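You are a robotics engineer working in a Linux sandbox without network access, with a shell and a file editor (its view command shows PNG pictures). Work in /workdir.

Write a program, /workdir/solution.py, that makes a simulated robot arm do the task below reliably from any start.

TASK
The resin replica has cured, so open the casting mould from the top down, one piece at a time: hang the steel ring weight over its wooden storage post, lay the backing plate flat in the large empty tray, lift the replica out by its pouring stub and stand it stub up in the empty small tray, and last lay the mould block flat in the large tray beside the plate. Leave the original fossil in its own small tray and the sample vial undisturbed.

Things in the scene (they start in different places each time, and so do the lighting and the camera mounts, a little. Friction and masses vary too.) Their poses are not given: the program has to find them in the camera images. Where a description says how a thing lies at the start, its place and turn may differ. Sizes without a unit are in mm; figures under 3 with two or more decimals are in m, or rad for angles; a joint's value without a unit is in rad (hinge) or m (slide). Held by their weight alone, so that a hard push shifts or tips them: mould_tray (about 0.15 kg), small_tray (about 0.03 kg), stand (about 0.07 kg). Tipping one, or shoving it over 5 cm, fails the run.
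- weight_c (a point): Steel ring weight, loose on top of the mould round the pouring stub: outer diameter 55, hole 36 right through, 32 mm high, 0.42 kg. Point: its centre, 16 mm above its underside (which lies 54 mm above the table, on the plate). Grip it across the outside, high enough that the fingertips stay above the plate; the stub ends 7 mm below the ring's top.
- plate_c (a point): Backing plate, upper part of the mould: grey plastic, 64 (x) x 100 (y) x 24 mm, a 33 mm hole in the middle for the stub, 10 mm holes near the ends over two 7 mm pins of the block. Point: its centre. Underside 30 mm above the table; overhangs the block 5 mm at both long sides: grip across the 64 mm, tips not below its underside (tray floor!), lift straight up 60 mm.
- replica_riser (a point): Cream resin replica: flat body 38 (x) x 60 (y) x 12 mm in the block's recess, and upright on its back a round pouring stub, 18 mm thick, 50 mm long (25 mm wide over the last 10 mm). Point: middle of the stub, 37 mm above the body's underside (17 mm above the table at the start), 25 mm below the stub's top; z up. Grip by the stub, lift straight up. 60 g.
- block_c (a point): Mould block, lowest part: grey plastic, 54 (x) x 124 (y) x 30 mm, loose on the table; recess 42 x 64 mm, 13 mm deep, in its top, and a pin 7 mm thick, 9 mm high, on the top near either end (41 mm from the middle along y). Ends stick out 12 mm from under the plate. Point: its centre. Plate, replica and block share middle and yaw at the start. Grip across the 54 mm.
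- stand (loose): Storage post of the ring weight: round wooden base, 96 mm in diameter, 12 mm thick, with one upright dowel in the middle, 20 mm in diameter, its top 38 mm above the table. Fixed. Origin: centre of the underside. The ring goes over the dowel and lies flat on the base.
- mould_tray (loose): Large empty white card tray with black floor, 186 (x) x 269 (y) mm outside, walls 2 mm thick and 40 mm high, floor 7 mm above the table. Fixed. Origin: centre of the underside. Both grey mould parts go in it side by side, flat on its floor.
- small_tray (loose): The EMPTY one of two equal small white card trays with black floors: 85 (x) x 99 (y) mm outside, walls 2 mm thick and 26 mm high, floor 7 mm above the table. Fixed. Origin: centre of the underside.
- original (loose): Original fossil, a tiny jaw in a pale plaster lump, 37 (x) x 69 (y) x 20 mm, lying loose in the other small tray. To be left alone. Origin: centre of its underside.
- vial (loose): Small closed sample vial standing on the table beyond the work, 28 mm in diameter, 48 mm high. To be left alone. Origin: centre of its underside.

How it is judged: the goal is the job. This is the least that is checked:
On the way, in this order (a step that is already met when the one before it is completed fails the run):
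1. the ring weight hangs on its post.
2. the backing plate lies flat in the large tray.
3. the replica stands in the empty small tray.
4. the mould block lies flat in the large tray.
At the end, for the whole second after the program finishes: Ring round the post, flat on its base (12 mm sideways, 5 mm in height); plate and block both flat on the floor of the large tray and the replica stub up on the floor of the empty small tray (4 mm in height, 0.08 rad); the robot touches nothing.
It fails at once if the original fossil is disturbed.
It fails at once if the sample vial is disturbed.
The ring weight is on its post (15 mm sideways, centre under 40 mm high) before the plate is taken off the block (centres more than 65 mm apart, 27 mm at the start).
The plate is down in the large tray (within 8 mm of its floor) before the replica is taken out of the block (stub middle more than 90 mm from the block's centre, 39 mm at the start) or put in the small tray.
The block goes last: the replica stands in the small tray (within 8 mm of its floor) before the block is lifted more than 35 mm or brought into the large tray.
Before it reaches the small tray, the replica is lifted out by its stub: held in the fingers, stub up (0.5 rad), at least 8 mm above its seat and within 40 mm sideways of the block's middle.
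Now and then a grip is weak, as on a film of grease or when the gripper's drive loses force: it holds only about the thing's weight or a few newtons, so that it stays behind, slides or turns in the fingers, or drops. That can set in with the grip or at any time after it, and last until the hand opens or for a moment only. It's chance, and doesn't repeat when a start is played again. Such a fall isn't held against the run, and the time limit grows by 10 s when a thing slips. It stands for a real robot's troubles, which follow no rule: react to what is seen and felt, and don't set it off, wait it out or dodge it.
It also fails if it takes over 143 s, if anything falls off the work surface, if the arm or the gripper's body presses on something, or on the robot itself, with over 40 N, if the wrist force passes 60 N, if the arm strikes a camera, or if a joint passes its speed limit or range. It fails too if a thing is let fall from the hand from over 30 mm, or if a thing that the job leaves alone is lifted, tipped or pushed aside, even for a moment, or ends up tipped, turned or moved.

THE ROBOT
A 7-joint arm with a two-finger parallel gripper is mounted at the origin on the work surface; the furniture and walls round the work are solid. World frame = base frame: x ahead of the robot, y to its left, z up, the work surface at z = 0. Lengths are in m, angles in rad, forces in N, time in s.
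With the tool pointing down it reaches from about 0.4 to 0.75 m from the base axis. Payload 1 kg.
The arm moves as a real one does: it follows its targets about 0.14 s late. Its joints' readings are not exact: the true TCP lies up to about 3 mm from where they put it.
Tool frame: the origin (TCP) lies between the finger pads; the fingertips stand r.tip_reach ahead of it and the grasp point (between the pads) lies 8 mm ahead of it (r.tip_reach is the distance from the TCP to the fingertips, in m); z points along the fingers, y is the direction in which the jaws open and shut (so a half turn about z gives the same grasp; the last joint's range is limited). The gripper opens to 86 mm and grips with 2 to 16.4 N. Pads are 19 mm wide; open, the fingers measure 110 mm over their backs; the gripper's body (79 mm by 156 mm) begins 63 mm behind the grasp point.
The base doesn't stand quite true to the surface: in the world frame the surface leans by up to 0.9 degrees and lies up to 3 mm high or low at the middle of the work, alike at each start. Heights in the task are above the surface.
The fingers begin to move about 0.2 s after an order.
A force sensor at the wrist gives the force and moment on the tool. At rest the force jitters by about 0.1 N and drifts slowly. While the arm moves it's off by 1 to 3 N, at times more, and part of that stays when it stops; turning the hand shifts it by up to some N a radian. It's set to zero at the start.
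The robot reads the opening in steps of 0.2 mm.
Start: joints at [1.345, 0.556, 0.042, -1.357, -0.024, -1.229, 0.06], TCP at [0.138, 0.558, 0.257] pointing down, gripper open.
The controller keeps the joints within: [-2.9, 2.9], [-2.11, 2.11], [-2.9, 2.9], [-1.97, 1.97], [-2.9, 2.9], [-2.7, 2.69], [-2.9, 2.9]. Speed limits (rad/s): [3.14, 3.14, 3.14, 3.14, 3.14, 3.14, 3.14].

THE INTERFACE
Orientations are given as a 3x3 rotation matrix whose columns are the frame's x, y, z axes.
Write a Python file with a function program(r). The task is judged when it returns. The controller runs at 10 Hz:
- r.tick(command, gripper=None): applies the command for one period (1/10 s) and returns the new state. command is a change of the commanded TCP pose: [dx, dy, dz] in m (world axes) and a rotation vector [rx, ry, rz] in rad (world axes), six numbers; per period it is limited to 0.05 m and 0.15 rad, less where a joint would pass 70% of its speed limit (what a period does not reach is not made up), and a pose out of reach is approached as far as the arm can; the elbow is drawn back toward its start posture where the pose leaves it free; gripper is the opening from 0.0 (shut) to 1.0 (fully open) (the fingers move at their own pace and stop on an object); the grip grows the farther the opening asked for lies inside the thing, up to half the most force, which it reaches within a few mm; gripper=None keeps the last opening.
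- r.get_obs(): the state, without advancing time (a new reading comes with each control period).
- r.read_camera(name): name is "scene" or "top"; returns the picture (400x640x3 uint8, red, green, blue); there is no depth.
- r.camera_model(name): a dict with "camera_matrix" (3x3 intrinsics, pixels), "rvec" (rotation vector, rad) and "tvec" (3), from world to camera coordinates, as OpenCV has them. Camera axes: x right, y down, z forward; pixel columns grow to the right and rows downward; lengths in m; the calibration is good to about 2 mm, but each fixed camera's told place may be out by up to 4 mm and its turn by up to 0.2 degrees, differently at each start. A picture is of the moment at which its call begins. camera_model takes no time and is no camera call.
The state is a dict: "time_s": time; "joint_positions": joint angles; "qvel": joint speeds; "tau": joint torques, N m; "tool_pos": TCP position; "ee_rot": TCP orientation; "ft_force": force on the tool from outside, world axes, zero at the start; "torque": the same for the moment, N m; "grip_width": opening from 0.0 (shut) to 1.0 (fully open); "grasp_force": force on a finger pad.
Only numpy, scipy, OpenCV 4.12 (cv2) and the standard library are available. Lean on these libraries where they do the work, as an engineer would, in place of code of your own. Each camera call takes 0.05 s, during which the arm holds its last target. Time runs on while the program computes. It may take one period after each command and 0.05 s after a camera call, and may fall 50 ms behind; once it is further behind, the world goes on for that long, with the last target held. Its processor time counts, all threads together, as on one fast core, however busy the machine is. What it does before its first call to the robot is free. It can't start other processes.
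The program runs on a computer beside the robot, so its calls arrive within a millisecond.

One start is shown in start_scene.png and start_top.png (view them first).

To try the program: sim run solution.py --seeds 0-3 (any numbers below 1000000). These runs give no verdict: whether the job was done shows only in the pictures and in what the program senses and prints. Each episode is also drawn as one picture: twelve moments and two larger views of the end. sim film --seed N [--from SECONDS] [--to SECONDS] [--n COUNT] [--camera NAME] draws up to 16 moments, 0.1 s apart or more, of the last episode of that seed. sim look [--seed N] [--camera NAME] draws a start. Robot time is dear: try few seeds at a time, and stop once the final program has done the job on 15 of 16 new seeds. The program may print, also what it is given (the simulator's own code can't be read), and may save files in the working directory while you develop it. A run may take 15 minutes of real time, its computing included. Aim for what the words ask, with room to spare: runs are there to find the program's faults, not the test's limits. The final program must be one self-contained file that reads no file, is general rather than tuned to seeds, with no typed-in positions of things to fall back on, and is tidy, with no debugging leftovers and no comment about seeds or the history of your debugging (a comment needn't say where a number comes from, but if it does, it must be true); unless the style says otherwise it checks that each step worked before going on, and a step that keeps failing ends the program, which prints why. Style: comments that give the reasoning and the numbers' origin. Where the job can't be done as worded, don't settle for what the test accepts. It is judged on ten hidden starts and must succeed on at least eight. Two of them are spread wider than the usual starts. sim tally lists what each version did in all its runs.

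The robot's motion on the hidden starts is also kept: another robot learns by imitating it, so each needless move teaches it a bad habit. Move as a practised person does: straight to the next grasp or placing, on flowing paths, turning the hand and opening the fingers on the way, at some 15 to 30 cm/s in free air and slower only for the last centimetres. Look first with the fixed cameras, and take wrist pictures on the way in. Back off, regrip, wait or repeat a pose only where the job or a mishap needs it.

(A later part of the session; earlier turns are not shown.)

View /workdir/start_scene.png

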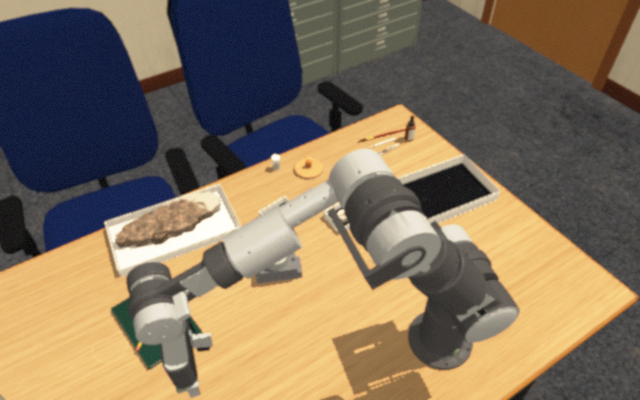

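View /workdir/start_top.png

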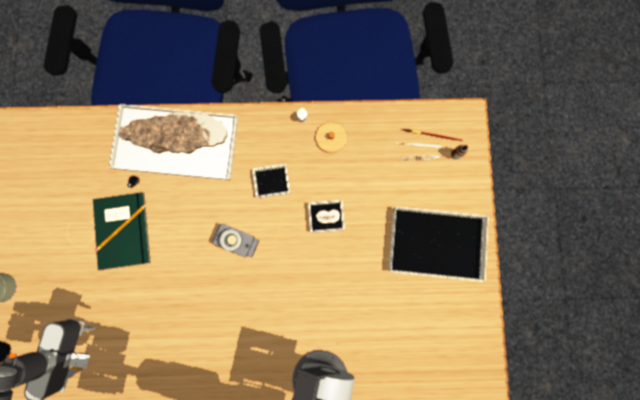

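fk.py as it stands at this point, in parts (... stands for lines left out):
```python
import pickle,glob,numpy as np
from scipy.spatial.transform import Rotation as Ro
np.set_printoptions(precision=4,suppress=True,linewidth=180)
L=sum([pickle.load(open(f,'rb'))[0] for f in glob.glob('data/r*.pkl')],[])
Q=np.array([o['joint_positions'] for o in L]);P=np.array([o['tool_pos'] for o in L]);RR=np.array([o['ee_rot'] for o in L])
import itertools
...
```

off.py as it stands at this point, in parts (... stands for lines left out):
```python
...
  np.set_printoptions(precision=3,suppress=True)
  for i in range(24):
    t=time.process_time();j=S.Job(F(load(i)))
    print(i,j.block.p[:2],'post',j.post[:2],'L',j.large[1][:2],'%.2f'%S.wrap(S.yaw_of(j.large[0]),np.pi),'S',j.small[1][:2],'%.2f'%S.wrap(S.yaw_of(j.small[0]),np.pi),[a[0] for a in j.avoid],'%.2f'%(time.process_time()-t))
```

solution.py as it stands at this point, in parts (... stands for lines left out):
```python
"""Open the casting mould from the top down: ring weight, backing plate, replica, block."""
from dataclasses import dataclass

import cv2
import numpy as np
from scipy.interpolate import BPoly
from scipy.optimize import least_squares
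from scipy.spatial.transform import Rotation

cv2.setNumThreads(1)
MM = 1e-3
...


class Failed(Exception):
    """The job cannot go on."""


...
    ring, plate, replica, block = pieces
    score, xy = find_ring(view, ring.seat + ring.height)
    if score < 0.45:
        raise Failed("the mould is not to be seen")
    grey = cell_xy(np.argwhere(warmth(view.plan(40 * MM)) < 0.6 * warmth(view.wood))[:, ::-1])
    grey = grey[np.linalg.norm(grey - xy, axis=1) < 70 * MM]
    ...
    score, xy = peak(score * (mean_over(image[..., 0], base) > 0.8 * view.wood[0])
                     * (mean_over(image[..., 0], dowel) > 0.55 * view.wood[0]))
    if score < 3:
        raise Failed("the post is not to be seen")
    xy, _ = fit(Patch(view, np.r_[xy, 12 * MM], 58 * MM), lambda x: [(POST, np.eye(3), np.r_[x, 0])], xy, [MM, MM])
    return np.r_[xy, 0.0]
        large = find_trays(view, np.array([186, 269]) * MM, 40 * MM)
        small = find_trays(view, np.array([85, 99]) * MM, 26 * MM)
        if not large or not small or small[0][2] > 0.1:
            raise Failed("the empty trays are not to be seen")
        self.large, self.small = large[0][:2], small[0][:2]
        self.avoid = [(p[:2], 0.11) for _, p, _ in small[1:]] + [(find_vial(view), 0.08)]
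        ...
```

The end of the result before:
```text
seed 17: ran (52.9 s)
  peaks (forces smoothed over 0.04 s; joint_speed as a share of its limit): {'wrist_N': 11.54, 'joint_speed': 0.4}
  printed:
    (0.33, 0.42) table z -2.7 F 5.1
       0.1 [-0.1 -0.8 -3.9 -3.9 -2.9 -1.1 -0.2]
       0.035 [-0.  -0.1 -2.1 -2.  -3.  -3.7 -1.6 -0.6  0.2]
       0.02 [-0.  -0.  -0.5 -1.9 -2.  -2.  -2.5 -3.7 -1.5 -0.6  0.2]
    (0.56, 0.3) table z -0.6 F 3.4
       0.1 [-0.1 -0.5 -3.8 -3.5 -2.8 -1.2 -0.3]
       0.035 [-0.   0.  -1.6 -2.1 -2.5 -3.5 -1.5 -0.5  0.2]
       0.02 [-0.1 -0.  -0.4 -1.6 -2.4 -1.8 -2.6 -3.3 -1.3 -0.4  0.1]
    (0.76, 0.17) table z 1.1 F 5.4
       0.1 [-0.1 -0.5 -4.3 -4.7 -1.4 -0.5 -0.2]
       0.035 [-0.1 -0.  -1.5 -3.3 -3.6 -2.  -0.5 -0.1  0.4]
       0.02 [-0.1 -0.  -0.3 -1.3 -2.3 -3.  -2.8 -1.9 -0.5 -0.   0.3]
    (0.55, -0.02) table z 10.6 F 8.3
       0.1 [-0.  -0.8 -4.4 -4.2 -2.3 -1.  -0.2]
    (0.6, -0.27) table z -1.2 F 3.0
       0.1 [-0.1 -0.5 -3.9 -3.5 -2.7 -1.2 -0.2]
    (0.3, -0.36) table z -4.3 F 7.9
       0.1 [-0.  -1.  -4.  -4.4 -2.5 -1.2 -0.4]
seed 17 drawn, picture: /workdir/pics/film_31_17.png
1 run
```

```bash
cd /workdir; python3 - <<'E'
import numpy as np,pickle,glob
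P=np.array([(0.33,0.42,-2.7),(0.56,0.3,-.6),(.76,.17,1.1),(.55,-.02,-1.4),(.6,-.27,-1.2),(.3,-.36,-4.3)])
A=np.c_[np.ones(6),P[:,0]-.5,P[:,1]];x=np.linalg.lstsq(A,P[:,2],rcond=None)[0];print(x,A@x-P[:,2])
X=[];Y=[]
for f in glob.glob('data/r*.pkl'):
    L=pickle.load(open(f,'rb'))[0]
    for a,b in zip(L,L[1:]):
        R=b['ee_rot'];F=R.T@(b['ft_force']-a['ft_force']);T=R.T@(b['torque']-a['torque'])
        if b['tag']=='close' and abs(T[0])>.08: X.append(F[1]);Y.append(-T[0])
X,Y=np.array(X),np.array(Y);print(len(X),Y@Y/(X@Y))
E
cat > solution.py <<'E'
"""Open the casting mould from the top down: ring weight, backing plate, replica, block.

The top camera finds everything before the arm moves. Its told place can be some millimetres out, so the
first grips measure that error by touch. Each piece is set down by feel and looked at afterwards, when the
arm no longer hides it. A piece that slips away is found again with both cameras and picked up as it lies.

Lengths are in m (shapes are written in mm, as in the task). Poses of things are kept as the top camera
gives them, with z above the table; Job.to_robot turns them into places for the arm.
"""
from dataclasses import dataclass
from itertools import chain, count, product

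import cv2
import numpy as np
from scipy.interpolate import BPoly
from scipy.optimize import least_squares
from scipy.spatial.distance import cdist
from scipy.spatial.transform import Rotation

cv2.setNumThreads(1)
MM = 1e-3
EX, EY, UP = np.eye(3)


class Failed(Exception):
    """The job cannot go on."""


class Mishap(Exception):
    """A piece needs another try. `near` says where to look for it; None if it has not left its place."""

    def __init__(self, piece, why, near=None):
        super().__init__(f"the {piece.name} {why}")
        self.piece, self.near = piece, near


def turn(vector):
    return Rotation.from_rotvec(vector).as_matrix()


def rot_z(yaw):
    return turn(yaw * UP)


def azimuth(p):
    return np.arctan2(p[..., 1], p[..., 0])


def wrap(angle):
    return (angle + np.pi) % (2 * np.pi) - np.pi


def tilt(R):
    """Angle of a frame's z axis from the vertical, up or down."""
    return np.arccos(np.clip(np.abs(R[..., 2, 2]), 0, 1))


def apart(a, b):
    return np.linalg.norm(a[:2] - b[:2])


# ------------------------------------------------------------------------------------------------ shapes
# A shape is a list of flat faces: (outlines, outward normal, name of the shade it is painted in).

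def box(width, length):
    return np.array([[1, 1], [-1, 1], [-1, -1], [1, -1]]) * [width / 2, length / 2] * MM


def disc(diameter, y=0, sides=16):
    a = np.linspace(0, 2 * np.pi, sides, endpoint=False)
    return (np.c_[np.cos(a), np.sin(a)] * diameter / 2 + [0, y]) * MM


def flat(outlines, z, shade, facing=1):
    return [([np.c_[o, np.full(len(o), z * MM)] for o in outlines], facing * UP, shade)]


def prism(outline, z0, z1, name, hole=None):
    outlines = [outline] if hole is None else [outline, hole[::-1]]
    faces = flat(outlines, z0, f"{name} underside", -1) + flat(outlines, z1, f"{name} top")
    for k, (low, high) in enumerate(zip(faces[0][0], faces[1][0])):
        for i in range(len(low)):
            # Each side of a box catches the light in its own way; a round wall gets one shade.
            faces.append(([np.array([low[i - 1], low[i], high[i], high[i - 1]])], np.cross(low[i] - low[i - 1], UP),
                          f"{name} wall {k} {i if len(low) == 4 else ''}"))
    return faces


def tray_shape(width, length, height, name):
    inside = box(width - 4, length - 4)
    return prism(box(width, length), 0, height, name, inside) + flat([inside], FLOOR / MM, f"{name} floor")


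FLOOR, POST_BASE, DOWEL_TOP = 7 * MM, 12 * MM, 38 * MM
POST = prism(disc(96, sides=24), 0, 12, "base") + prism(disc(20), 12, 38, "dowel")
VIAL = prism(disc(28), 0, 48, "vial")
LARGE_TRAY, SMALL_TRAY = (186, 269, 40), (85, 99, 26)
LARGE_INSIDE = np.array([91, 132]) * MM    # half sizes between the walls
SMALL_INSIDE = np.array([40, 47]) * MM


@dataclass(eq=False)
class Thing:
    """A shape and its pose; p is the middle of its underside."""
    faces: list
    R: np.ndarray
    p: np.ndarray

    def posed(self, R, p):
        return Thing(self.faces, R, p)

    def corners(self):
        return np.vstack([outline for face in self.faces for outline in face[0]]) @ self.R.T + self.p


@dataclass(eq=False)
class Piece(Thing):
    name: str
    width: float        # between the pads
    height: float
    grip: float         # height of the grasp point above the underside
    round: bool         # can be gripped from any side
    two_sided: bool     # may lie either way up
    seated: bool = True
    done: bool = False
    mishaps: int = 0


def make_pieces():
    """The pieces, top down, at their heights in the closed mould.

    The fingertips reach 11 mm past the grasp point. That leaves them 8 mm above the underside of ring and
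    block and 7 mm above the plate's, and puts the pads on the middle of the stub, below its wide head."""
    ring = prism(disc(55), 0, 32, "ring", disc(36))
    plate = prism(box(64, 100), 0, 24, "plate", disc(33))
    block = (prism(box(54, 124), 0, 30, "block", box(42, 64)) + flat([box(42, 64)], 17, "recess")
             + flat([box(42, 64)], 0, "block underside", -1))
    for y in (-41, 41):
        plate += flat([disc(10, y)], 24.2, "pin hole") + flat([disc(10, y)], -0.2, "pin hole", -1)
        block += prism(disc(7, y, sides=6), 30, 39, "pin")
    replica = prism(box(38, 60), 0, 12, "body") + prism(disc(18), 12, 52, "stub") + prism(disc(25), 52, 62, "head")
    return [Piece(faces, np.eye(3), seat * MM * UP, name, width * MM, height * MM, grip * MM, is_round, two_sided)
            for name, faces, seat, width, height, grip, is_round, two_sided in [
                ("ring", ring, 54, 55, 32, 19, True, True),
                ("plate", plate, 30, 64, 24, 18, False, True),
                ("replica", replica, 17, 18, 62, 37, True, False),
                ("block", block, 0, 54, 30, 19, False, False)]]


# ------------------------------------------------------------------------------------------------ seeing
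# Maps of the table have 2 mm cells (a top camera pixel is about 3 mm) and cover the arm's reach ahead.

CELL, CORNER, GRID = 2 * MM, np.array([0.10, -0.65]), (380, 650)
SUBPIXELS = 3
BLUR = 0.9      # softness of the pictures, in pixels


def cell_xy(cell):
    return CORNER + CELL * np.asarray(cell, float)


def xy_cell(points):
    return np.clip(np.round((points[..., :2] - CORNER) / CELL).astype(np.int32), 0, np.array(GRID, np.int32) - 1)


def radii(reach):
    steps = np.arange(-int(reach / CELL), int(reach / CELL) + 1) * CELL
    return np.hypot(steps[:, None], steps)


def mean_over(image, mask):
    return cv2.filter2D(image, -1, mask.astype(np.float32) / mask.sum())


def spread_over(image, mask):
    return np.sqrt(np.maximum(mean_over(image * image, mask) - mean_over(image, mask) ** 2, 0))


def peak(score):
    _, best, _, cell = cv2.minMaxLoc(score)
    return best, cell_xy(cell)


def warmth(image):
    """Red against blue: high for wood, low for grey, and little changed by shadow."""
    return np.log((image[..., 0] + 8) / (image[..., 2] + 8))


def height_map(things):
    heights = np.zeros(GRID[::-1], np.float32)
    tops = [[o @ t.R.T + t.p for o in outlines] for t in things for outlines, normal, _ in t.faces
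            if (t.R @ normal)[2] > 0.3 * np.linalg.norm(normal)]
    for top in sorted(tops, key=lambda outlines: outlines[0][:, 2].max()):
        cv2.fillPoly(heights, [xy_cell(o) for o in top], float(top[0][:, 2].max()))
    return heights


class View:
    """One picture, with the camera's model and the arm's joints at that moment."""

    def __init__(self, r, camera="top"):
        model = r.camera_model(camera)
        self.arm = arm_spine(r.get_obs()["joint_positions"])
        self.image = r.read_camera(camera).astype(np.float32)
        self.K = np.asarray(model["camera_matrix"])
        self.R, self.t = turn(np.ravel(model["rvec"])), np.ravel(model["tvec"])
        self.wood = np.median(self.plan(0.0, step=8).reshape(-1, 3), axis=0)

    @property
    def eye(self):
        return -self.R.T @ self.t

    def project(self, points):
        q = (points @ self.R.T + self.t) @ self.K.T
        return q[..., :2] / q[..., 2:]

    def plan(self, z, step=1, image=None):
        """The picture redrawn as a map of the level z."""
        cells = [[CELL * step, 0, CORNER[0]], [0, CELL * step, CORNER[1]], [0, 0, 1]]
        H = self.K @ np.c_[self.R[:, :2], self.R[:, 2] * z + self.t] @ cells
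        return cv2.warpPerspective(self.image if image is None else image, H, (GRID[0] // step, GRID[1] // step),
                                   flags=cv2.INTER_LINEAR | cv2.WARP_INVERSE_MAP, borderMode=cv2.BORDER_REPLICATE)

    def arm_cover(self):
        """Mask of the pixels that the arm may hide."""
        cover = np.zeros(self.image.shape[:2], np.uint8)
        depths = (self.arm @ self.R.T + self.t)[:, 2]
        for pixel, depth in zip(self.project(self.arm), depths):
            cv2.circle(cover, pixel.astype(int).tolist(), int(ARM_RADIUS * self.K[0, 0] / depth), 1, -1)
        return cover

    def outline_cover(self, things):
        cover = np.zeros(self.image.shape[:2], np.uint8)
        for thing in things:
            cv2.fillConvexPoly(cover, cv2.convexHull(np.round(self.project(thing.corners())).astype(np.int32)), 1)
        return cv2.dilate(cover, np.ones((3, 3), np.uint8))

    def shows(self, things):
        return not np.any(self.arm_cover() & self.outline_cover(things))


class Patch:
    """A square of a picture, to be compared with drawings of things in front of the `scenery`."""

    def __init__(self, view, centre, radius, scenery=()):
        half = int(radius * view.K[0, 0] / np.linalg.norm(view.eye - centre))
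        middle = np.round(view.project(centre))
        self.view, self.size, self.shades = view, 2 * half + 1, {}
        shift = (half + 0.5 - middle) * SUBPIXELS - 0.5
        self.K = np.array([[SUBPIXELS, 0, shift[0]], [0, SUBPIXELS, shift[1]], [0, 0, 1]]) @ view.K
        # Shadows are not drawn. They only scale the wood's colour, so that direction counts for less.
        along = view.wood / np.linalg.norm(view.wood)
        pixels = cv2.getRectSubPix(view.image, (self.size, self.size), tuple(middle))
        self.seen = pixels.reshape(-1, 3) @ (np.eye(3) - 0.65 * np.outer(along, along))
        shape = (self.size * SUBPIXELS,) * 2
        self.nearness, self.labels = np.zeros(shape, np.float32), np.zeros(shape, np.uint8)
        self.nearness, self.labels = self.draw(scenery)

    def draw(self, things):
        """Z-buffer drawing: the inverse depth and the shade's number at each subpixel."""
        nearness, labels = self.nearness.copy(), self.labels.copy()
        view, index = self.view, np.arange(len(labels), dtype=np.float32)
        for thing in things:
            eye, M = thing.R.T @ (view.eye - thing.p), self.K @ view.R @ thing.R
            rays = np.linalg.inv(M)
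            for outlines, normal, shade in thing.faces:
                gap = normal @ (outlines[0][0] - eye)
                if gap >= 0:
                    continue
                pixels = [q[:, :2] / q[:, 2:] for q in ((o - eye) @ M.T for o in outlines)]
                x, y, w, h = cv2.boundingRect(pixels[0].astype(np.float32))
                rows, columns = slice(max(y, 0), max(y + h + 1, 0)), slice(max(x, 0), max(x + w + 1, 0))
                inside = np.zeros_like(labels[rows, columns])
                if inside.size:
                    cv2.fillPoly(inside, [np.int32(q * 16 + 0.5) for q in pixels], 1, shift=4,
                                 offset=(-16 * columns.start, -16 * rows.start))
                    a, b, c = (normal @ rays / gap).tolist()
                    near = a * index[columns] + (b * index[rows, None] + c)
                    front = (near > nearness[rows, columns]) & inside.view(bool)
                    np.copyto(nearness[rows, columns], near, where=front)
                    labels[rows, columns][front] = self.shades.setdefault(shade, len(self.shades) + 1)
        return nearness, labels

    def misfit(self, things):
        """Drawing minus picture. The lighting is unknown, so each shade takes the colour that fits best."""
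        labels = self.draw(things)[1]
        covers = [cv2.resize(cv2.compare(labels, int(i), cv2.CMP_EQ), (self.size,) * 2, interpolation=cv2.INTER_AREA)
                  for i in np.flatnonzero(np.bincount(labels.ravel()))]
        A = np.array([cv2.GaussianBlur(c / np.float32(255), (5, 5), BLUR).ravel() for c in covers], float)
        colours = np.linalg.solve(A @ A.T + 0.01 * np.eye(len(A)), A @ self.seen)
        return (A.T @ colours - self.seen).ravel()


NOISE = 5.0     # misfit in grey levels beyond which a pixel counts less and less (grain, shadow, clutter)


def mismatch(patches, things):
    return sum(np.sum(np.hypot(patch.misfit(things), NOISE) - NOISE) for patch in patches)


def fit(patches, things_at, steps, rounds=6):
    """The numbers x, starting from zero, for which things_at(x) looks most like the patches."""
    def misfit(u):
        things = things_at(u * steps)
        return np.concatenate([patch.misfit(things) for patch in patches])

    def slopes(u):
        return np.stack([(misfit(u + d) - misfit(u - d)) / 2 for d in np.eye(len(u))], axis=1)

    return steps * least_squares(misfit, np.zeros(len(steps)), slopes, loss="soft_l1", f_scale=NOISE,
                                 x_scale=5.0, xtol=0.02, ftol=0.003, max_nfev=rounds).x


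def slid(things, x):
    """Things that share a middle, shifted by x[:2] and turned about the vertical by x[2]."""
    return [thing.posed(rot_z(x[2]) @ thing.R, thing.p + [x[0], x[1], 0]) for thing in things]


SLIDE_STEPS = np.array([MM, MM, 0.02])      # about a third of a pixel each


def fit_shift(view, thing, radius, scenery=()):
    patch = Patch(view, thing.p + 12 * MM * UP, radius, scenery)
    return np.r_[fit([patch], lambda x: slid([thing], np.r_[x, 0]), SLIDE_STEPS[:2]), 0]


def find_mould(view, pieces):
    """Set the poses of the pieces in the closed mould."""
    ring = pieces[0]
    # Seen from above the ring is a target: bright stub, dark gap, bright ring. True matches score 0.7 or
    # more in normalised correlation, anything else on the table under 0.35.
    grey, d = view.plan(ring.p[2] + ring.height).mean(axis=2), radii(31 * MM)
    target = np.select([d < 12.5 * MM, d < 18 * MM, d < 27.5 * MM], [1, -1, 1], -0.3).astype(np.float32)
    target, inside = cv2.GaussianBlur(target, (0, 0), 1.3), d < 31 * MM
    target = (target - target[inside].mean()) * inside
    target /= np.sqrt(inside.sum() * (target ** 2).sum())
    score, xy = peak(cv2.filter2D(grey, -1, target) / np.hypot(spread_over(grey, inside), NOISE))
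    if score < 0.4:
        raise Failed("the mould is not to be seen")
    plastic = cell_xy(np.argwhere(warmth(view.plan(40 * MM)) < 0.6 * warmth(view.wood))[:, ::-1])
    across = np.linalg.eigh(np.cov(plastic[np.linalg.norm(plastic - xy, axis=1) < 70 * MM].T))[1][:, 0]
    rough = slid(pieces, np.r_[xy, azimuth(across)])

    def mould_at(x):    # the ring lies loose, so it has a shift of its own
        return slid(rough[:1], np.r_[x[3:], x[2]]) + slid(rough[1:], x)

    x = fit([Patch(view, np.r_[xy, 40 * MM], 85 * MM)], mould_at, np.r_[SLIDE_STEPS, MM, MM])
    for piece, found in zip(pieces, mould_at(x)):
        piece.R, piece.p = found.R, found.p


def find_post(view):
    """The dowel is a spot of warmer colour on an even base; neither is dark, unlike bottles and brushes."""
    image, d = view.plan(33 * MM), radii(40 * MM)
    warm, red, dowel, base = warmth(image), image[..., 0], d < 8 * MM, (d > 18 * MM) & (d < 40 * MM)
    score = (mean_over(warm, dowel) - mean_over(warm, base)) / (spread_over(warm, base) + 0.05)
    score, xy = peak(score * (mean_over(red, base) > 0.8 * view.wood[0]) * (mean_over(red, dowel) > 0.55 * view.wood[0]))
    if score < 3:
        raise Failed("the post is not to be seen")
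    post = Thing(POST, np.eye(3), np.r_[xy, 0])
    post.p += fit_shift(view, post, 58 * MM)
    return post


def find_trays(view, size):
    """Trays of this size by their dark floors, the emptiest first, each with the share of it that is not dark."""
    # The floor's outline is cut by the rim on the near side only, so its middle shows at half height.
    bright = view.plan((FLOOR + size[2] * MM) / 2).max(axis=2)
    found = []
    for level in (0.45, 0.35, 0.55, 0.25):      # glare lightens the floor, shadow darkens the wood
        dark = (bright < level * view.wood.max()).astype(np.uint8)
        for outline in cv2.findContours(dark, cv2.RETR_LIST, cv2.CHAIN_APPROX_NONE)[0]:
            centre, sides, degrees = cv2.minAreaRect(outline)
            walls = np.array(size[:2]) * MM - np.sort(sides) * CELL
            is_outer = cv2.contourArea(outline, oriented=True) < 0
            if (is_outer and 0 < walls.min() and walls.max() < 24 * MM
                    and cv2.contourArea(cv2.convexHull(outline)) > 0.88 * np.prod(sides)
                    and all(apart(cell_xy(centre), tray.p) > 40 * MM for tray, _ in found)):
                R, p = rot_z(np.radians(degrees + 90 * (sides[0] > sides[1]))), np.r_[cell_xy(centre), 0]
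                found.append((Thing(tray_shape(*size, f"tray at {p}"), R, p),
                              1 - cv2.getRectSubPix(dark.astype(np.float32), (25, 25), centre).mean()))
    return sorted(found, key=lambda entry: entry[1])


def find_vial(view):
    """The white cap is the one small spot that is bluer than everything round it."""
    blue, d = view.plan(48 * MM)[..., 2], radii(34 * MM)
    rim = ((d > 24 * MM) & (d < 34 * MM)).astype(np.uint8)
    return Thing(VIAL, np.eye(3), np.r_[peak(mean_over(blue, d < 11 * MM) - cv2.dilate(blue, rim))[1], 0])


def new_spots(before, now, mould, others):
    """Middles of the two largest spots that have changed since the first picture, other than by shadow."""
    old = np.where(before.outline_cover(mould)[..., None], before.wood, before.image)
    ratio = np.log((now.image + 20) / (old + 20))
    was_dark = old.max(axis=2) < 0.4 * before.wood.max()
    changed = np.where(was_dark, ratio.mean(axis=2) > 0.5, ratio[..., 2] - ratio[..., 0] > 0.17)
    changed &= (now.arm_cover() | before.arm_cover() | now.outline_cover(others)) == 0
    changed &= now.image.max(axis=2) > 0.4 * now.wood.max()
    spots = cv2.morphologyEx(now.plan(20 * MM, image=changed.astype(np.uint8)), cv2.MORPH_OPEN, np.ones((5, 5)))
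    _, _, stats, middles = cv2.connectedComponentsWithStats(cv2.dilate(spots, np.ones((9, 9))))
    return [np.r_[cell_xy(middles[i]), 0] for i in 1 + np.argsort(-stats[1:, cv2.CC_STAT_AREA])[:2]]


def search(piece, views, spot, scenery):
    """The piece's best pose near `spot`, and how much of the pictures it explains."""
    patches = [Patch(view, np.r_[spot[:2], 25 * MM], 95 * MM, scenery) for view in views]
    heights, middle = cv2.erode(height_map(scenery), np.ones((2, 2))), piece.height / 2 * UP
    random = np.random.default_rng(0)

    def guess():
        """A way to come to rest: flat, leaning on something or on its side."""
        lean = random.choice([0, 0.45, np.pi / 2], p=[0.4, 0.3, 0.3])
        R = rot_z(random.uniform(0, 2 * np.pi)) @ turn(lean * EX) @ rot_z(random.integers(2) * np.pi / 2)
        thing = piece.posed(R, np.r_[spot[:2] + random.normal(0, 7 * MM, 2), 0] - R @ middle)
        corners = thing.corners()
        ground = np.percentile(heights[tuple(xy_cell(corners).T[::-1])], random.choice([30, 80]))
        return thing.posed(R, thing.p + (ground - corners[:, 2].min()) * UP)

    def refine(thing, rounds):
        def moved(x):
            R = turn(x[3:]) @ thing.R
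            return [thing.posed(R, thing.p + x[:3] + (thing.R - R) @ middle)]
        return moved(fit(patches, moved, np.repeat([1.5 * MM, 0.05], 3), rounds))[0]

    def ranked(things):
        return sorted(things, key=lambda thing: mismatch(patches, [thing]))

    starts = ranked([guess() for _ in range(150)] + [piece.posed(piece.R, np.r_[spot[:2], piece.p[2]])])
    best = refine(ranked([refine(thing, 4) for thing in starts[:5]])[0], 10)
    return best, mismatch(patches, []) - mismatch(patches, [best])


# ------------------------------------------------------------------------------------------------ moving

TICK, STROKE = 0.1, 86 * MM
FAST, BRISK, SLOW, CREEP = 0.28, 0.14, 0.07, 0.022      # m/s; at CREEP a touch stays at some 10 N
ACCELERATION, SWERVE = 0.7, 1.2     # m/s^2 along and across the path
TURN_RATE = 1.3                     # rad/s; the controller allows 1.5
NEAREST = 0.43                      # closer to the base the elbow nears its limit and the arm trails its target
GRASP_POINT = 8 * MM                # ahead of the TCP
SENSOR = 0.17                       # behind the TCP, from moment over force when one finger pushes
ARM_RADIUS = 0.085
# Each joint's axis and the link that follows it, fitted to joint and TCP readings.
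LINKS = [(UP, (0, 0.094, 0.282)), (EY, (0, 0, 0.453)), (UP, (0, -0.073, 0)), (-EY, (0, 0, 0.352)),
         (UP, (0, -0.046, 0)), (-EY, (0, 0, 0.290))]


def arm_spine(joints):
    """Points along the middle of the arm, from the base to the TCP."""
    R, points = np.eye(3), [np.zeros(3)]
    for (axis, link), angle in zip(LINKS, joints):
        R = R @ turn(axis * angle)
        points.extend(np.linspace(points[-1], points[-1] + R @ link, 10)[1:])
    return np.array(points)


def table(p):
    """Height of the table in the arm's frame: the lean of the base, measured by touch at six places."""
    return -1.8 * MM + 0.0095 * (p[0] - 0.5) + 0.0016 * p[1]


def pointing_down(yaw):
    return rot_z(yaw) @ np.diag([1.0, -1.0, -1.0])


def twist(R, p):
    """The hand's turn about its own axis against the arm's plane: roughly the last joint's angle."""
    return wrap(np.arctan2(R[..., 1, 0] + R[..., 0, 1], R[..., 0, 0] - R[..., 1, 1]) - azimuth(p))


def effort(R0, p0, R1, p1):
    """Cost of the hand pose (R1, p1) coming from (R0, p0): turning, tilting and nearing the arm's limits."""
    turning = np.abs(twist(R1, p1) + azimuth(p1) - twist(R0, p0) - azimuth(p0))
    wrist = np.linalg.norm((p1 - LINKS[-1][1][2] * R1[..., 2])[..., :2], axis=-1)
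    lean = np.arccos(np.clip(-R1[..., 2, 2], -1, 1))
    return (turning + 0.3 * np.abs(twist(R1, p1)) + 4 * lean ** 2 + 20 * (np.abs(twist(R1, p1)) > 2.3 - 0.8 * lean)
            + 100 * np.maximum(0, np.abs(wrist - 0.59) - 0.17))


def line(a, b, speed):
    """A leg of a path: points, speed, and whether the hand may turn on it."""
    return np.linspace(a, b, max(2, int(np.linalg.norm(b - a) / MM))), speed, False


def lift(a, height):
    """Straight up. Joint friction draws the hand 4 mm towards the base early in a lift (seen in the TCP
    readings), as much as the play round the stub, so the target leans outwards by that much."""
    points = line(a, a + height * UP, BRISK)[0]
    lean = np.interp((points[:, 2] - a[2]) / min(height, 48 * MM), [0, 0.17, 0.5, 1], [0, 3.5, 3.3, 0]) * MM
    return points + np.outer(lean, rot_z(azimuth(a)) @ EX), BRISK, False


def arch(a, b, tops=None, reach=0.0, avoid=()):
    """A flowing way from a to b that leaves upwards and arrives downwards.

    It stays above the points `tops` that come within `reach`, and bows sideways just enough to keep off the
    base and the (place, distance) pairs in `avoid`."""
    span, length = b - a, apart(a, b)
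    side = np.cross(UP, span) / max(length, MM)

    def curve(bow, rise, n=30):
        first, last = a + UP * max(0, rise - max(0, -span[2] - 40 * MM)), b + UP * rise
        points = [a, first, first + 0.15 * span + bow * side, last - 0.15 * span * [1, 1, 0] + bow * side, last, b]
        return BPoly(np.array(points)[:, None], [0, 1])(np.linspace(0, 1, n))

    def detour(bow):
        cost = abs(bow)
        for place, distance, weight in [(np.zeros(3), NEAREST, 30)] + [(*entry, 6) for entry in avoid]:
            gap = np.linalg.norm((curve(bow, 0) - place)[:, :2], axis=1)
            cost += weight * max(0, min(distance, gap[0], gap[-1]) - gap.min())
        return cost

    bow = min(np.linspace(-0.5, 0.5, 21) * length, key=detour)
    for rise in min(30 * MM, 0.2 * length) + np.arange(0, 90, 15) * MM:
        way = curve(bow, rise)
        if tops is None or not np.any((cdist(way[:, :2], tops[:, :2]) < reach) & (way[:, 2:] < tops[:, 2])):
            break
    return curve(bow, rise, 120), FAST, True


def timed(legs, R0, R1, end_speed=0.0):
    """The hand's pose at each tick along the legs, as one movement within the limits of speed and acceleration."""
    points = np.vstack([leg[0] for leg in legs])
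    limit, turning = (np.concatenate([np.full(len(leg[0]), leg[k]) for leg in legs]) for k in (1, 2))
    keep = np.r_[True, np.linalg.norm(np.diff(points, axis=0), axis=1) > 1e-7]
    points, limit, turning = points[keep], limit[keep], turning[keep]
    ds = np.linalg.norm(np.diff(points, axis=0), axis=1)
    s, u = np.r_[0, np.cumsum(ds)], np.r_[0, np.cumsum(ds * turning[1:])]
    u /= max(u[-1], 1e-9)
    share, rotation = 0.4 * u + 0.6 * u * u * (3 - 2 * u), Rotation.from_matrix(R1 @ R0.T).as_rotvec()
    bend = np.linalg.norm(np.gradient(np.gradient(points, s, axis=0), s, axis=0), axis=1)
    v = np.minimum.reduce([limit, np.sqrt(SWERVE / (bend + 1e-6)).clip(SLOW),
                           TURN_RATE / (np.linalg.norm(rotation) * np.gradient(share, s) + 1e-6)])
    v[0], v[-1] = 0.0, end_speed
    v = np.sqrt((v ** 2 + 2 * ACCELERATION * np.abs(s[:, None] - s)).min(axis=1))
    t = np.r_[0, np.cumsum(2 * ds / (v[1:] + v[:-1] + 1e-6))]
    return [(np.array([np.interp(when, t, c) for c in points.T]), turn(rotation * np.interp(when, t, share)) @ R0)
            for when in np.linspace(0, t[-1], int(np.ceil(t[-1] / TICK)) + 1)[1:]]


class Arm:
    """Keeps the commanded pose (p, R) and opening, and the recent wrist readings."""

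    def __init__(self, r):
        self.r, self.state, self.readings = r, r.get_obs(), []
        self.p, self.R, self.opening = self.at.copy(), self.state["ee_rot"].copy(), STROKE

    @property
    def at(self):
        return self.state["tool_pos"]

    @property
    def width(self):
        return self.state["grip_width"] * STROKE

    @property
    def squeeze(self):
        return self.state["grasp_force"]

    def tick(self, p=None, R=None, opening=None):
        p, R = self.p if p is None else p, self.R if R is None else R
        self.opening = float(np.clip(self.opening if opening is None else opening, 0, STROKE))
        self.state = self.r.tick(np.r_[p - self.p, Rotation.from_matrix(R @ self.R.T).as_rotvec()], self.opening / STROKE)
        self.p, self.R = p, R
        self.readings.append(np.r_[self.state["ft_force"], self.state["torque"]])

    def load(self, ticks=12):
        """Force and moment that have just come on. The sensor's zero wanders, so recent readings serve as zero."""
        return self.readings[-1] - np.median(self.readings[-ticks:], axis=0)

    def move(self, legs, R=None):
        for pose in timed(legs, self.R, self.R if R is None else R):
            self.tick(*pose)

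    def line_up(self):
        """Let the arm catch up sideways before a tight descent; it trails far only near the ends of its reach."""
        for waited in range(8):
            if apart(self.at, self.p) < 6 * MM:
                return
            if waited == 4:     # what the controller could not reach it does not make up: ask for it again
                target, self.p = self.p, np.r_[self.at[:2], self.p[2]]
                self.tick(target)
            self.tick()

    def ease_off(self, opening=None):
        """Stop pressing down. Under load the joints read about 1.5 mm lower than the hand rests."""
        self.tick(np.r_[self.p[:2], self.at[2] + 1.5 * MM], opening=opening)

    def open_to(self, opening):
        for _ in range(10):
            if self.width > min(opening, STROKE) - 10 * MM and self.squeeze < 0.5:
                return
            self.tick(opening=opening)


# ------------------------------------------------------------------------------------------------ the job

CLEARANCE = 18 * MM     # over things on the way; a piece can slide about that far in the pads without dropping
FIRM = 6.0              # N on a pad; a full grip gives 8.2
TOUCH, BLOCKED = 2.5, 7.0       # N on the wrist; moving alone shakes it by up to 1.5
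TRIES = 5


@dataclass
class Grasp:
    hand: np.ndarray        # the hand's axes in the piece's frame
    tcp: np.ndarray         # the TCP in the piece's frame
    opening: float


class Job:
    def __init__(self, r):
        self.r, self.first_view = r, View(r)
        self.pieces = self.ring, self.plate, self.replica, self.block = make_pieces()
        find_mould(self.first_view, self.pieces)
        self.closed_mould = [piece.posed(piece.R, piece.p) for piece in self.pieces]
        self.post, self.vial = find_post(self.first_view), find_vial(self.first_view)
        large, small = find_trays(self.first_view, LARGE_TRAY), find_trays(self.first_view, SMALL_TRAY)
        if not large or not small or small[0][1] > 0.2:
            raise Failed("the empty trays are not to be seen")
        self.large, self.small, self.fossil_trays = large[0][0], small[0][0], [tray for tray, _ in small[1:]]
        # The camera's error on the table and its variance: 4 mm of place and 0.2 degrees from 1.4 m up.
        self.offset, self.doubt = np.zeros(3), np.diag([1.0, 1.0, 0.0]) * (4 * MM) ** 2
        self.arm = Arm(r)

    def run(self):
        placed = None
        while True:
            piece = next((piece for piece in self.pieces if not piece.done), None)
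            try:
                if piece is None:
                    self.arm.move([lift(self.arm.p, 70 * MM)])
                    return self.check(placed)
                self.place(piece, self.pick(piece, placed))
                placed = piece
            except Mishap as mishap:
                print(f"{self.arm.state['time_s']:.1f} s: {mishap}")
                placed = None
                self.recover(mishap)
                if all(piece.done for piece in self.pieces):
                    return

    # -------------------------------------------------------------------------------- what lies where

    def to_robot(self, p):
        return p + self.offset + table(p) * UP

    def scenery(self, *left_out):
        things = [self.post, self.vial, self.large, self.small, *self.fossil_trays, *self.pieces]
        return [thing for thing in things if thing not in left_out]

    def surface(self, *left_out):
        """The top of everything as points on a 2 mm grid, with a margin round the fossil and the vial."""
        keep_out = [Thing(prism(box(95, 109), 0, 32, ""), tray.R, tray.p) for tray in self.fossil_trays]
        keep_out.append(Thing(prism(disc(44), 0, 54, ""), self.vial.R, self.vial.p))
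        heights = height_map(self.scenery(*left_out) + keep_out)
        rows, columns = np.nonzero(heights)
        return np.c_[cell_xy(np.c_[columns, rows]), heights[rows, columns]]

    def block_slot(self):
        """Where the block fits beside the plate, along the large tray's y; None if there is no room.

        Each side of the block needs 21 mm for an opened finger and 10 mm to spare."""
        need = self.block.width / 2 + 31 * MM
        taken = (self.plate.corners() - self.large.p) @ self.large.R[:, 1]
        slots = [y for y in (taken.min() - need, taken.max() + need) if abs(y) + need < LARGE_INSIDE[1]]
        return min(slots, key=abs, default=None)

    def goal(self, piece):
        """The turns that the piece may have at its goal, and the place."""
        if piece is self.ring:
            yaws = azimuth(piece.R[:, 0]) + np.linspace(0, 2 * np.pi, 24, endpoint=False)
            return turn(np.outer(yaws, UP)), self.post.p + POST_BASE * UP
        if piece is self.replica:
            return self.small.R @ turn(np.outer([0, np.pi], UP)), self.small.p + FLOOR * UP
        # Plate and block lie across the tray. The plate takes the far end, so the block need not pass over it.
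        R, p = self.large.R, self.large.p
        y = self.block_slot() if piece is self.block else -60 * MM * np.sign(R[:, 1] @ (self.closed_mould[-1].p - p))
        if y is None:
            raise Mishap(self.plate, "leaves no room for the block", self.plate.p)
        p = p + y * R[:, 1]
        p = p + R[:, 0] * np.sign(R[:, 0] @ p) * np.clip(NEAREST + 15 * MM - np.linalg.norm(p), 0, 12 * MM)
        return R @ turn(np.outer([-np.pi / 2, np.pi / 2], UP)), p + FLOOR * UP

    def at_goal(self, piece):
        """Whether the piece, as last seen, lies as the task asks (a lean on anything here is 0.19 rad or more)."""
        level = POST_BASE if piece is self.ring else FLOOR
        if piece.R[2, 2] < np.cos(0.14) or abs(piece.p[2] - level) > 8 * MM:
            return False
        if piece is self.ring:      # flat on the base, it is either round the dowel or 37 mm from it
            return apart(piece.p, self.post.p) < 20 * MM
        tray, inside = (self.small, SMALL_INSIDE) if piece is self.replica else (self.large, LARGE_INSIDE)
        within = np.all(np.abs((piece.corners() - tray.p) @ tray.R)[:, :2] < inside + 6 * MM)
        return within and (piece is not self.plate or self.block_slot() is not None)

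    # -------------------------------------------------------------------------------- looking again

    def refit(self, view, pieces):
        """Follow a small shift of upright pieces; False if they do not look like that any more."""
        patches = [Patch(view, pieces[-1].p + 20 * MM * UP, 80 * MM, self.scenery(*pieces))]
        x = fit(patches, lambda x: slid(pieces, x), SLIDE_STEPS, rounds=4)
        found = slid(pieces, x)
        ratio = mismatch(patches, found) / mismatch(patches, [])
        print("  refit", [p.name for p in pieces], (x / [MM, MM, 1]).round(2), "%.2f" % ratio)  # DEV
        if np.linalg.norm(x[:2]) > 20 * MM or ratio > 0.75:
            return False
        for piece, thing in zip(pieces, found):
            piece.R, piece.p = thing.R, thing.p
        return True

    def follow_mould(self, view):
        """Gripping one piece can push the rest along."""
        rest = [piece for piece in self.pieces if piece.seated]
        if rest and view.shows(rest):
            self.refit(view, rest)

    def check(self, piece):
        """Look at a piece that touch says is in place, if the arm is out of the way."""
        view = View(self.r)
        if view.shows([piece]) and not (self.refit(view, [piece]) and self.at_goal(piece)):
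            raise Mishap(piece, "does not lie as it was put", piece.p)

    def recover(self, mishap):
        piece = mishap.piece
        piece.done, piece.mishaps = False, piece.mishaps + 1
        self.arm.open_to(piece.width + 28 * MM)
        if piece.mishaps >= TRIES:
            self.arm.move([lift(self.arm.p, 70 * MM)])
            raise Failed(f"{mishap}; that makes {TRIES} failed tries")
        if mishap.near is None:
            return
        # With the arm swung to the right of a place both cameras see it. If the piece has rolled away,
        # the arm swings on until all of the table shows.
        for bearing in (min(azimuth(mishap.near), azimuth(self.post.p)) - 0.8, -1.6):
            aside = rot_z(max(bearing, -1.6)) @ [0.47, 0, 0.16]
            self.arm.move(self.travel(aside, (), self.r.tip_reach), pointing_down(azimuth(aside)))
            self.arm.tick()
            if self.locate(piece, mishap.near):
                piece.done = self.at_goal(piece)
                return
        raise Failed(f"{mishap} and cannot be found")

    def locate(self, piece, near):
        """Find a stray piece in any pose. The second camera gives its height and lean."""
        top, side = View(self.r), View(self.r, "scene")
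        # A fall may have shoved the light trays and the post.
        for tray, size in ((self.large, LARGE_TRAY), (self.small, SMALL_TRAY)):
            for found, _ in find_trays(top, size):
                if apart(found.p, tray.p) < 50 * MM:
                    tray.R, tray.p = found.R, found.p
        others = self.scenery(piece, self.post)
        self.post.p = self.post.p + fit_shift(top, self.post, 70 * MM, others)
        side.t = side.t + side.R @ fit_shift(side, self.post, 70 * MM, others)     # make the cameras agree
        spots = new_spots(self.first_view, top, self.closed_mould, [p for p in self.pieces if p is not piece])
        for spot in (near, piece.p):
            if all(apart(spot, other) > 60 * MM for other in spots):
                spots.append(spot)
        found, gain = max((search(piece, [top, side], spot, self.scenery(piece)) for spot in spots
                           if top.shows([piece.posed(piece.R, spot)])), key=lambda entry: entry[1], default=(None, 0))
        print("  locate", np.round(spots, 3).tolist(), found and (found.p.round(4), found.R[:, 2].round(2)), gain)  # DEV
        if gain < 1500:
            return False
        R, p = found.R, found.p
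        if piece.two_sided and R[2, 2] < 0:
            R, p = R @ turn(np.pi * EY), p + piece.height * R[:, 2]
        if R[2, 2] > np.cos(0.14):
            R = rot_z(azimuth(R[:, 0]))
        piece.R, piece.p, piece.seated = R, p, False
        piece.p = p + UP * max(0, -piece.corners()[:, 2].min())
        self.follow_mould(top)
        return True

    # -------------------------------------------------------------------------------- planning

    def travel(self, end, left_out, hang, reach=60 * MM, avoid=(), approach=UP):
        """Legs from here to a point on the way `approach` above `end`, for a load that hangs `hang` below
        the TCP and spreads `reach` round it: up until it clears its surroundings, then in an arch."""
        tops = self.surface(*left_out)[::5] + (hang + CLEARANCE) * UP

        def rise(p, least):
            close = np.linalg.norm((tops - p)[:, :2], axis=1) < reach + 25 * MM
            return max(least, tops[close, 2].max(initial=0) - p[2])

        start = self.arm.p
        up, over = rise(start, 0.0 if start[2] > 0.12 else 25 * MM), end + approach / approach[2] * rise(end, 35 * MM)
        if apart(start, end) < 15 * MM and approach[2] > 0.99:      # a second try at the same place
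            return [(line(start, np.r_[end[:2], max(start[2], end[2] + 35 * MM)], BRISK)[0], SLOW, True)]
        return ([lift(start, up)] if up > MM else []) + [arch(start + up * UP, over, tops, reach, avoid)]

    def hand_at_goal(self, piece, hand, tcp, R0, p0):
        """The easiest hand pose that puts the piece at its goal, and its cost."""
        turns, p = self.goal(piece)
        R, p = turns @ hand, p + turns @ tcp
        costs = effort(R0, p0, R, p)
        if piece is self.ring:      # unturned, the camera error along the pads cancels between mould and post
            costs += np.abs(wrap(twist(R, p) + azimuth(p) - twist(R0, p0) - azimuth(p0)))
        best = np.argmin(costs)
        return costs[best], R[best], p[best], turns[best]

    def choose_grasp(self, piece):
        """The easiest grasp that leaves room for the fingers."""
        # In the mould the ring is gripped along the plate and the rest across it, so that the first two
        # grips measure the camera error both ways.
        yaws = np.array([0, np.pi]) + (0 if piece is self.ring else np.pi / 2)
        pitches, shifts, plays = [0.0], [0.0], [28 * MM]
        if not piece.seated:
            plays = [28 * MM, 14 * MM]
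            if piece.round:     # start from level jaws, so that any lean becomes a pitch of the hand
                level = piece.R.T @ np.cross(piece.R[:, 2] + 1e-6 * piece.R[:, 0], UP)
                yaws = azimuth(level) + np.pi / 2 + np.arange(0, 2 * np.pi, np.pi / (1 if tilt(piece.R) > 0.6 else 8))
            else:
                shifts = [0.0, -12 * MM, 12 * MM]
            if tilt(piece.R) > 0.1:     # a piece on its side is taken and put down with the hand leaning half way
                pitches = [0.0, -0.4, 0.4, -0.65, 0.65, -0.8, 0.8, -0.95, 0.95]
        options = []
        for yaw, pitch, shift, play in product(yaws, pitches, shifts, plays):
            hand = pointing_down(yaw) @ turn(pitch * EY)
            tcp = (piece.grip + 4 * MM * abs(pitch)) * UP + shift * EY - GRASP_POINT * hand[:, 2]
            R, p = piece.R @ hand, piece.p + piece.R @ tcp
            cost = effort(self.arm.R, self.arm.p, R, p) + self.hand_at_goal(piece, hand, tcp, R, p)[0]
            options.append((cost + 100 * (abs(shift) + plays[0] - play), Grasp(hand, tcp, min(STROKE, piece.width + play))))
        options.sort(key=lambda option: option[0])
        if piece.seated:
            return options[0][1]
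        points = (self.surface(piece) - piece.p) @ piece.R

        def hindrance(grasp):
            """How many surface points lie in the way of the fingers (19 by 12 mm) or the hand's body."""
            x, y, z = ((points - grasp.tcp) @ grasp.hand).T
            fingers = ((np.abs(x) < 12 * MM) & (np.abs(y) < grasp.opening / 2 + 14 * MM)
                       & (np.abs(y) > piece.width / 2) & (z < self.r.tip_reach + 2 * MM))
            body = (np.abs(x) < 44 * MM) & (np.abs(y) < 82 * MM) & (z < GRASP_POINT - 58 * MM)
            return np.count_nonzero(fingers | body)

        cost, grasp = min(((cost + min(hindrance(grasp), 40) / 2, grasp) for cost, grasp in options),
                          key=lambda option: option[0])
        print("  grasp cost %.1f hindrance %d tilt %.2f" % (cost, hindrance(grasp), tilt(piece.R @ grasp.hand)))  # DEV
        if cost > 30:
            raise Failed(f"the {piece.name} lies where the hand cannot take it")
        return grasp

    # -------------------------------------------------------------------------------- taking and putting

    def pick(self, piece, placed):
        arm, grasp = self.arm, self.choose_grasp(piece)
        R = piece.R @ grasp.hand
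        target = self.to_robot(piece.p + piece.R @ grasp.tcp)
        # No corner of a fingertip may touch the table.
        lowest = target[2] + self.r.tip_reach * R[2, 2] - 10 * MM * abs(R[2, 0]) - grasp.opening / 2 * abs(R[2, 1])
        target[2] += max(0, table(target) + 4 * MM - lowest)
        legs = self.travel(target, (), self.r.tip_reach, approach=-R[:, 2])
        over, near, start = legs[-1][0][-1], target - 15 * MM * R[:, 2], arm.p
        entry = piece.corners()[:, 2].max() + self.r.tip_reach
        for p, Q in timed(legs + [line(over, near, BRISK), line(near, target, SLOW)], arm.R, R):
            descending = apart(p, target) < apart(over, target) + 0.1 * MM and p[2] < min(over[2], arm.p[2])
            if descending and tilt(R) < 0.1 and p[2] < entry - 5 * MM <= arm.p[2]:
                arm.line_up()
            # The fingers change their opening once they are clear of the last piece.
            arm.tick(p, Q, grasp.opening if descending or apart(arm.at, start) > 20 * MM else None)
            if descending and arm.load()[2] > BLOCKED:
                arm.tick(arm.at - 10 * MM * R[:, 2])
                raise Mishap(piece, "is not where the fingers came down", piece.p)
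        self.close(piece, grasp, placed)
        # The jaws have centred the piece; along the pads it is held wherever the hand came to rest.
        tcp = piece.R.T @ (arm.at - self.to_robot(piece.p))
        grasp.tcp = tcp - grasp.hand[:, 1] * ((tcp - grasp.tcp) @ grasp.hand[:, 1])
        return grasp

    def close(self, piece, grasp, placed):
        """Close at 4 mm a tick. The opening at which one finger first touches tells how far off centre the
        hand is. The wrist moment shows that touch best: 0.07 Nm is 0.4 N, and well above its jitter."""
        arm, (along, jaw, _) = self.arm, self.arm.R.T
        centre, aim = None, arm.p
        for n in range(30):
            before = arm.width
            arm.tick(aim, opening=arm.opening - 4 * MM)
            if n == 0 and placed:       # the fingers take two ticks to start: time to look back
                self.check(placed)
            moment = arm.load(min(n + 1, 5))[3:] @ along
            if arm.squeeze > FIRM or (n > 3 and before - arm.width < MM) or arm.width < piece.width - 10 * MM:
                break
            if centre is None and n > 1 and abs(moment) > 0.07:
                step = -np.sign(moment) * jaw * max(0, (arm.width + before) / 2 - piece.width) / 2
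                centre, aim = arm.at + step, aim + step
        arm.tick(opening=0.0)
        print("  close", piece.name, "width %.1f squeeze %.1f" % (arm.width / MM, arm.squeeze), None if centre is None else round(step @ jaw / MM, 1))  # DEV
        if not -5 * MM < arm.width - piece.width < 9 * MM:      # the stub's head is 7 mm wider than the stub
            raise Mishap(piece, "is not between the fingers", piece.p)
        if piece.seated and piece is not self.replica:      # the replica is too light to be felt
            # Kalman update; touch and joint readings together are good to about 1.5 mm.
            error = ((arm.at if centre is None else centre) - self.to_robot(piece.p)) @ jaw
            gain = self.doubt @ jaw / (jaw @ self.doubt @ jaw + (1.5 * MM) ** 2)
            self.offset, self.doubt = self.offset + gain * error, self.doubt - np.outer(gain, jaw @ self.doubt)
            print("  error %.1f offset" % (error / MM), (self.offset / MM).round(1))  # DEV
        if arm.squeeze < FIRM:
            raise Mishap(piece, "is gripped too weakly")

    def place(self, piece, grasp):
        arm = self.arm
        _, R, p, R_piece = self.hand_at_goal(piece, grasp.hand, grasp.tcp, arm.R, arm.p)
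        target, goal = self.to_robot(p), p - R_piece @ grasp.tcp
        # No load is carried over the fossil or the vial if a gentle bow avoids it.
        avoid = [(tray.p, 0.11) for tray in self.fossil_trays] + [(self.vial.p, 0.08)]
        corners = piece.corners()
        legs = self.travel(target, [piece], max(arm.at[2] - corners[:, 2].min(), grasp.tcp[2]),
                           max(50 * MM, np.linalg.norm((corners - piece.p)[:, :2], axis=1).max()), avoid)
        over, near = legs[-1][0][-1], target + 30 * MM * UP
        legs += [line(over, near, BRISK), line(near, target + 4 * MM * UP, SLOW)]
        start, held = arm.p, arm.width
        for p, Q in timed(legs, arm.R, R, CREEP):
            descending = apart(p, target) < 0.1 * MM and p[2] < arm.p[2]
            if descending and p[2] < near[2] <= arm.p[2]:
                arm.line_up()
            arm.tick(p, Q)
            held = self.still_held(piece, held, start)
            if descending and arm.load()[2] > BLOCKED:
                break
        piece.seated = False
        self.set_down(piece, target, held, start)
        if piece is self.ring:
            self.find_dowel(target, held, start)
        high = arm.at[2] - target[2]
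        print("  touch", piece.name, "high %.1f" % (high / MM), arm.load().round(2))  # DEV
        arm.ease_off(opening=held + (30 if piece is self.replica else 18) * MM)
        piece.R, piece.p = R_piece, goal + (arm.at - target) * [1, 1, 0]
        self.follow_mould(View(self.r))
        arm.open_to(arm.opening)
        if abs(high) > 6 * MM:
            raise Mishap(piece, f"came down {high / MM:+.0f} mm from its proper height", piece.p)
        piece.done = True

    def set_down(self, piece, target, held, start):
        """Creep down to the touch. One that comes early may be a corner of a piece that has turned in the
        fingers, so it takes a firmer push, which lays the piece flat."""
        arm = self.arm
        zero = np.median(arm.readings[-12:], axis=0)[2]
        while arm.p[2] > target[2] - 10 * MM:
            if arm.readings[-1][2] - zero > (TOUCH if arm.at[2] < target[2] + 5 * MM else BLOCKED):
                return
            arm.tick(arm.p - CREEP * TICK * UP)
            held = self.still_held(piece, held, start)

    def find_dowel(self, target, held, start):
        """If the ring rests on the dowel's top, step towards where the dowel pushes and try again."""
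        arm = self.arm
        for _ in range(3):
            if arm.at[2] < target[2] + DOWEL_TOP - POST_BASE - 10 * MM:
                return
            load = arm.load(25)
            force, lever = load[:3], arm.R[:, 2] * SENSOR - (arm.at[2] - DOWEL_TOP) * UP
            towards = np.cross(UP, load[3:] - np.cross(lever, force))
            step = 7 * MM * towards / np.linalg.norm(towards)
            print("  dowel", (arm.at[2] - target[2]) / MM, load.round(2), (step / MM).round(1))  # DEV
            above = np.r_[arm.p[:2], arm.at[2] + 10 * MM]
            arm.move([line(arm.p, above, SLOW), line(above, above + step, SLOW)])
            self.set_down(self.ring, target, held, start)

    def still_held(self, piece, held, start):
        """The width now held. If the fingers have closed in, the arm stops to feel whether they are empty."""
        arm = self.arm
        if arm.width > held - 5 * MM:
            return held
        lost_at = arm.at - self.offset
        risen, in_lift = arm.at[2] - start[2], apart(arm.at, start) < 8 * MM
        for _ in range(8):
            before = arm.width
            arm.tick()
            if arm.width < 6 * MM:
                # Lost before the hand has risen much more than the pads' length, it has stayed behind.
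                stayed = in_lift and risen < piece.height - piece.grip + 28 * MM and piece.mishaps < 1
                raise Mishap(piece, "has slipped from the fingers", None if stayed else lost_at)
            if before - arm.width < 0.5 * MM:
                break
        if in_lift and arm.width < piece.width - 15 * MM:       # the fingers slid off on to the stub
            arm.move([line(arm.p, np.r_[arm.p[:2], lost_at[2]], SLOW)])
            raise Mishap(piece, "has slipped from the fingers", lost_at)
        return arm.width


def program(r):
    try:
        Job(r).run()
        print("The mould is open and every piece is in its place.")
    except Failed as why:
        print(f"Stopped: {why}.")
E
sed -i 's/j.large\[1\]/j.large.p/; s/j.large\[0\]/j.large.R/; s/j.small\[1\]/j.small.p/; s/j.small\[0\]/j.small.R/; s/j.post\[/j.post.p[/; s/\[a\[0\] for a in j.avoid\]/j.ring.p[:2]/; s/S.wrap(S.yaw_of(\([a-z.R]*\)),np.pi)/S.azimuth(\1[:,0])/g' off.py; OPENBLAS_NUM_THREADS=1 python3 off.py
```

```text
[-1.74826475  9.79244127  1.70976834] [ 0.00512293 -0.04778778 -0.01156941  0.10716194 -0.03065808 -0.02226961]
15 0.1619061969075456
0 [ 0.542 -0.185] post [0.7   0.135] L [0.44  0.216] 2.99 S [ 0.69  -0.005] 0.15 [ 0.541 -0.187] 0.40
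1 [0.351 0.383] post [0.484 0.102] L [ 0.365 -0.243] 0.13 S [0.586 0.002] 3.00 [0.349 0.384] 0.53
2 [ 0.547 -0.185] post [0.715 0.028] L [0.409 0.21 ] 3.02 S [0.574 0.074] 0.18 [ 0.547 -0.185] 0.46
3 [0.338 0.325] post [0.455 0.089] L [ 0.401 -0.258] 0.02 S [ 0.689 -0.075] 3.06 [0.338 0.326] 0.45
4 [ 0.521 -0.338] post [0.665 0.163] L [0.346 0.261] 3.01 S [0.626 0.003] 0.18 [ 0.521 -0.335] 0.47
5 [0.423 0.402] post [ 0.685 -0.192] L [ 0.465 -0.293] 3.08 S [0.421 0.07 ] 3.14 [0.421 0.399] 0.36
6 [ 0.455 -0.392] post [0.706 0.132] L [0.366 0.3  ] 3.11 S [0.513 0.081] 2.96 [ 0.454 -0.391] 0.30
7 [0.444 0.39 ] post [ 0.417 -0.096] L [ 0.461 -0.361] 3.06 S [0.637 0.016] 0.20 [0.444 0.387] 0.35
8 [ 0.448 -0.284] post [0.693 0.047] L [0.351 0.297] 0.08 S [ 0.426 -0.042] 3.05 [ 0.446 -0.285] 0.35
9 [0.477 0.228] post [0.679 0.144] L [ 0.393 -0.198] 0.08 S [0.526 0.042] 3.08 [0.476 0.23 ] 0.35
10 [ 0.476 -0.391] post [0.673 0.039] L [0.405 0.316] 3.03 S [ 0.608 -0.119] 2.99 [ 0.473 -0.388] 0.51
11 [ 0.466 -0.36 ] post [ 0.551 -0.211] L [0.351 0.241] 3.00 S [ 0.598 -0.006] 0.06 [ 0.469 -0.359] 0.37
12 [0.443 0.402] post [0.648 0.091] L [ 0.464 -0.306] 3.04 S [0.471 0.04 ] 3.14 [0.445 0.404] 0.45
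13 [0.396 0.307] post [0.563 0.064] L [ 0.494 -0.331] 3.07 S [0.695 0.092] 3.14 [0.397 0.305] 0.50
14 [0.465 0.409] post [ 0.646 -0.109] L [ 0.405 -0.271] 0.11 S [0.675 0.093] 3.04 [0.462 0.409] 0.44
15 [ 0.428 -0.183] post [0.562 0.139] L [0.371 0.241] 3.01 S [ 0.471 -0.03 ] 3.11 [ 0.429 -0.183] 0.58
16 [0.401 0.24 ] post [0.462 0.003] L [ 0.364 -0.382] 3.09 S [0.708 0.001] 0.06 [0.399 0.24 ] 0.44
17 [ 0.438 -0.233] post [ 0.515 -0.036] L [0.396 0.248] 3.10 S [0.671 0.048] 3.14 [ 0.439 -0.23 ] 0.43
18 [0.398 0.237] post [0.703 0.135] L [ 0.387 -0.327] 3.02 S [0.547 0.095] 0.09 [0.397 0.235] 0.36
19 [0.513 0.221] post [ 0.641 -0.139] L [ 0.423 -0.259] 3.01 S [0.579 0.008] 3.14 [0.512 0.222] 0.36
20 [0.381 0.176] post [ 0.559 -0.065] L [ 0.397 -0.289] 0.01 S [0.557 0.079] 0.13 [0.381 0.171] 0.46
21 [ 0.489 -0.133] post [ 0.664 -0.048] L [0.348 0.318] 3.02 S [0.571 0.087] 3.03 [ 0.489 -0.134] 0.51
22 [0.476 0.326] post [ 0.662 -0.068] L [ 0.375 -0.325] 0.04 S [0.671 0.089] 3.11 [0.473 0.323] 0.57
23 [ 0.358 -0.269] post [0.617 0.033] L [0.396 0.275] 3.03 S [ 0.548 -0.206] 0.00 [ 0.357 -0.27 ] 0.47
```

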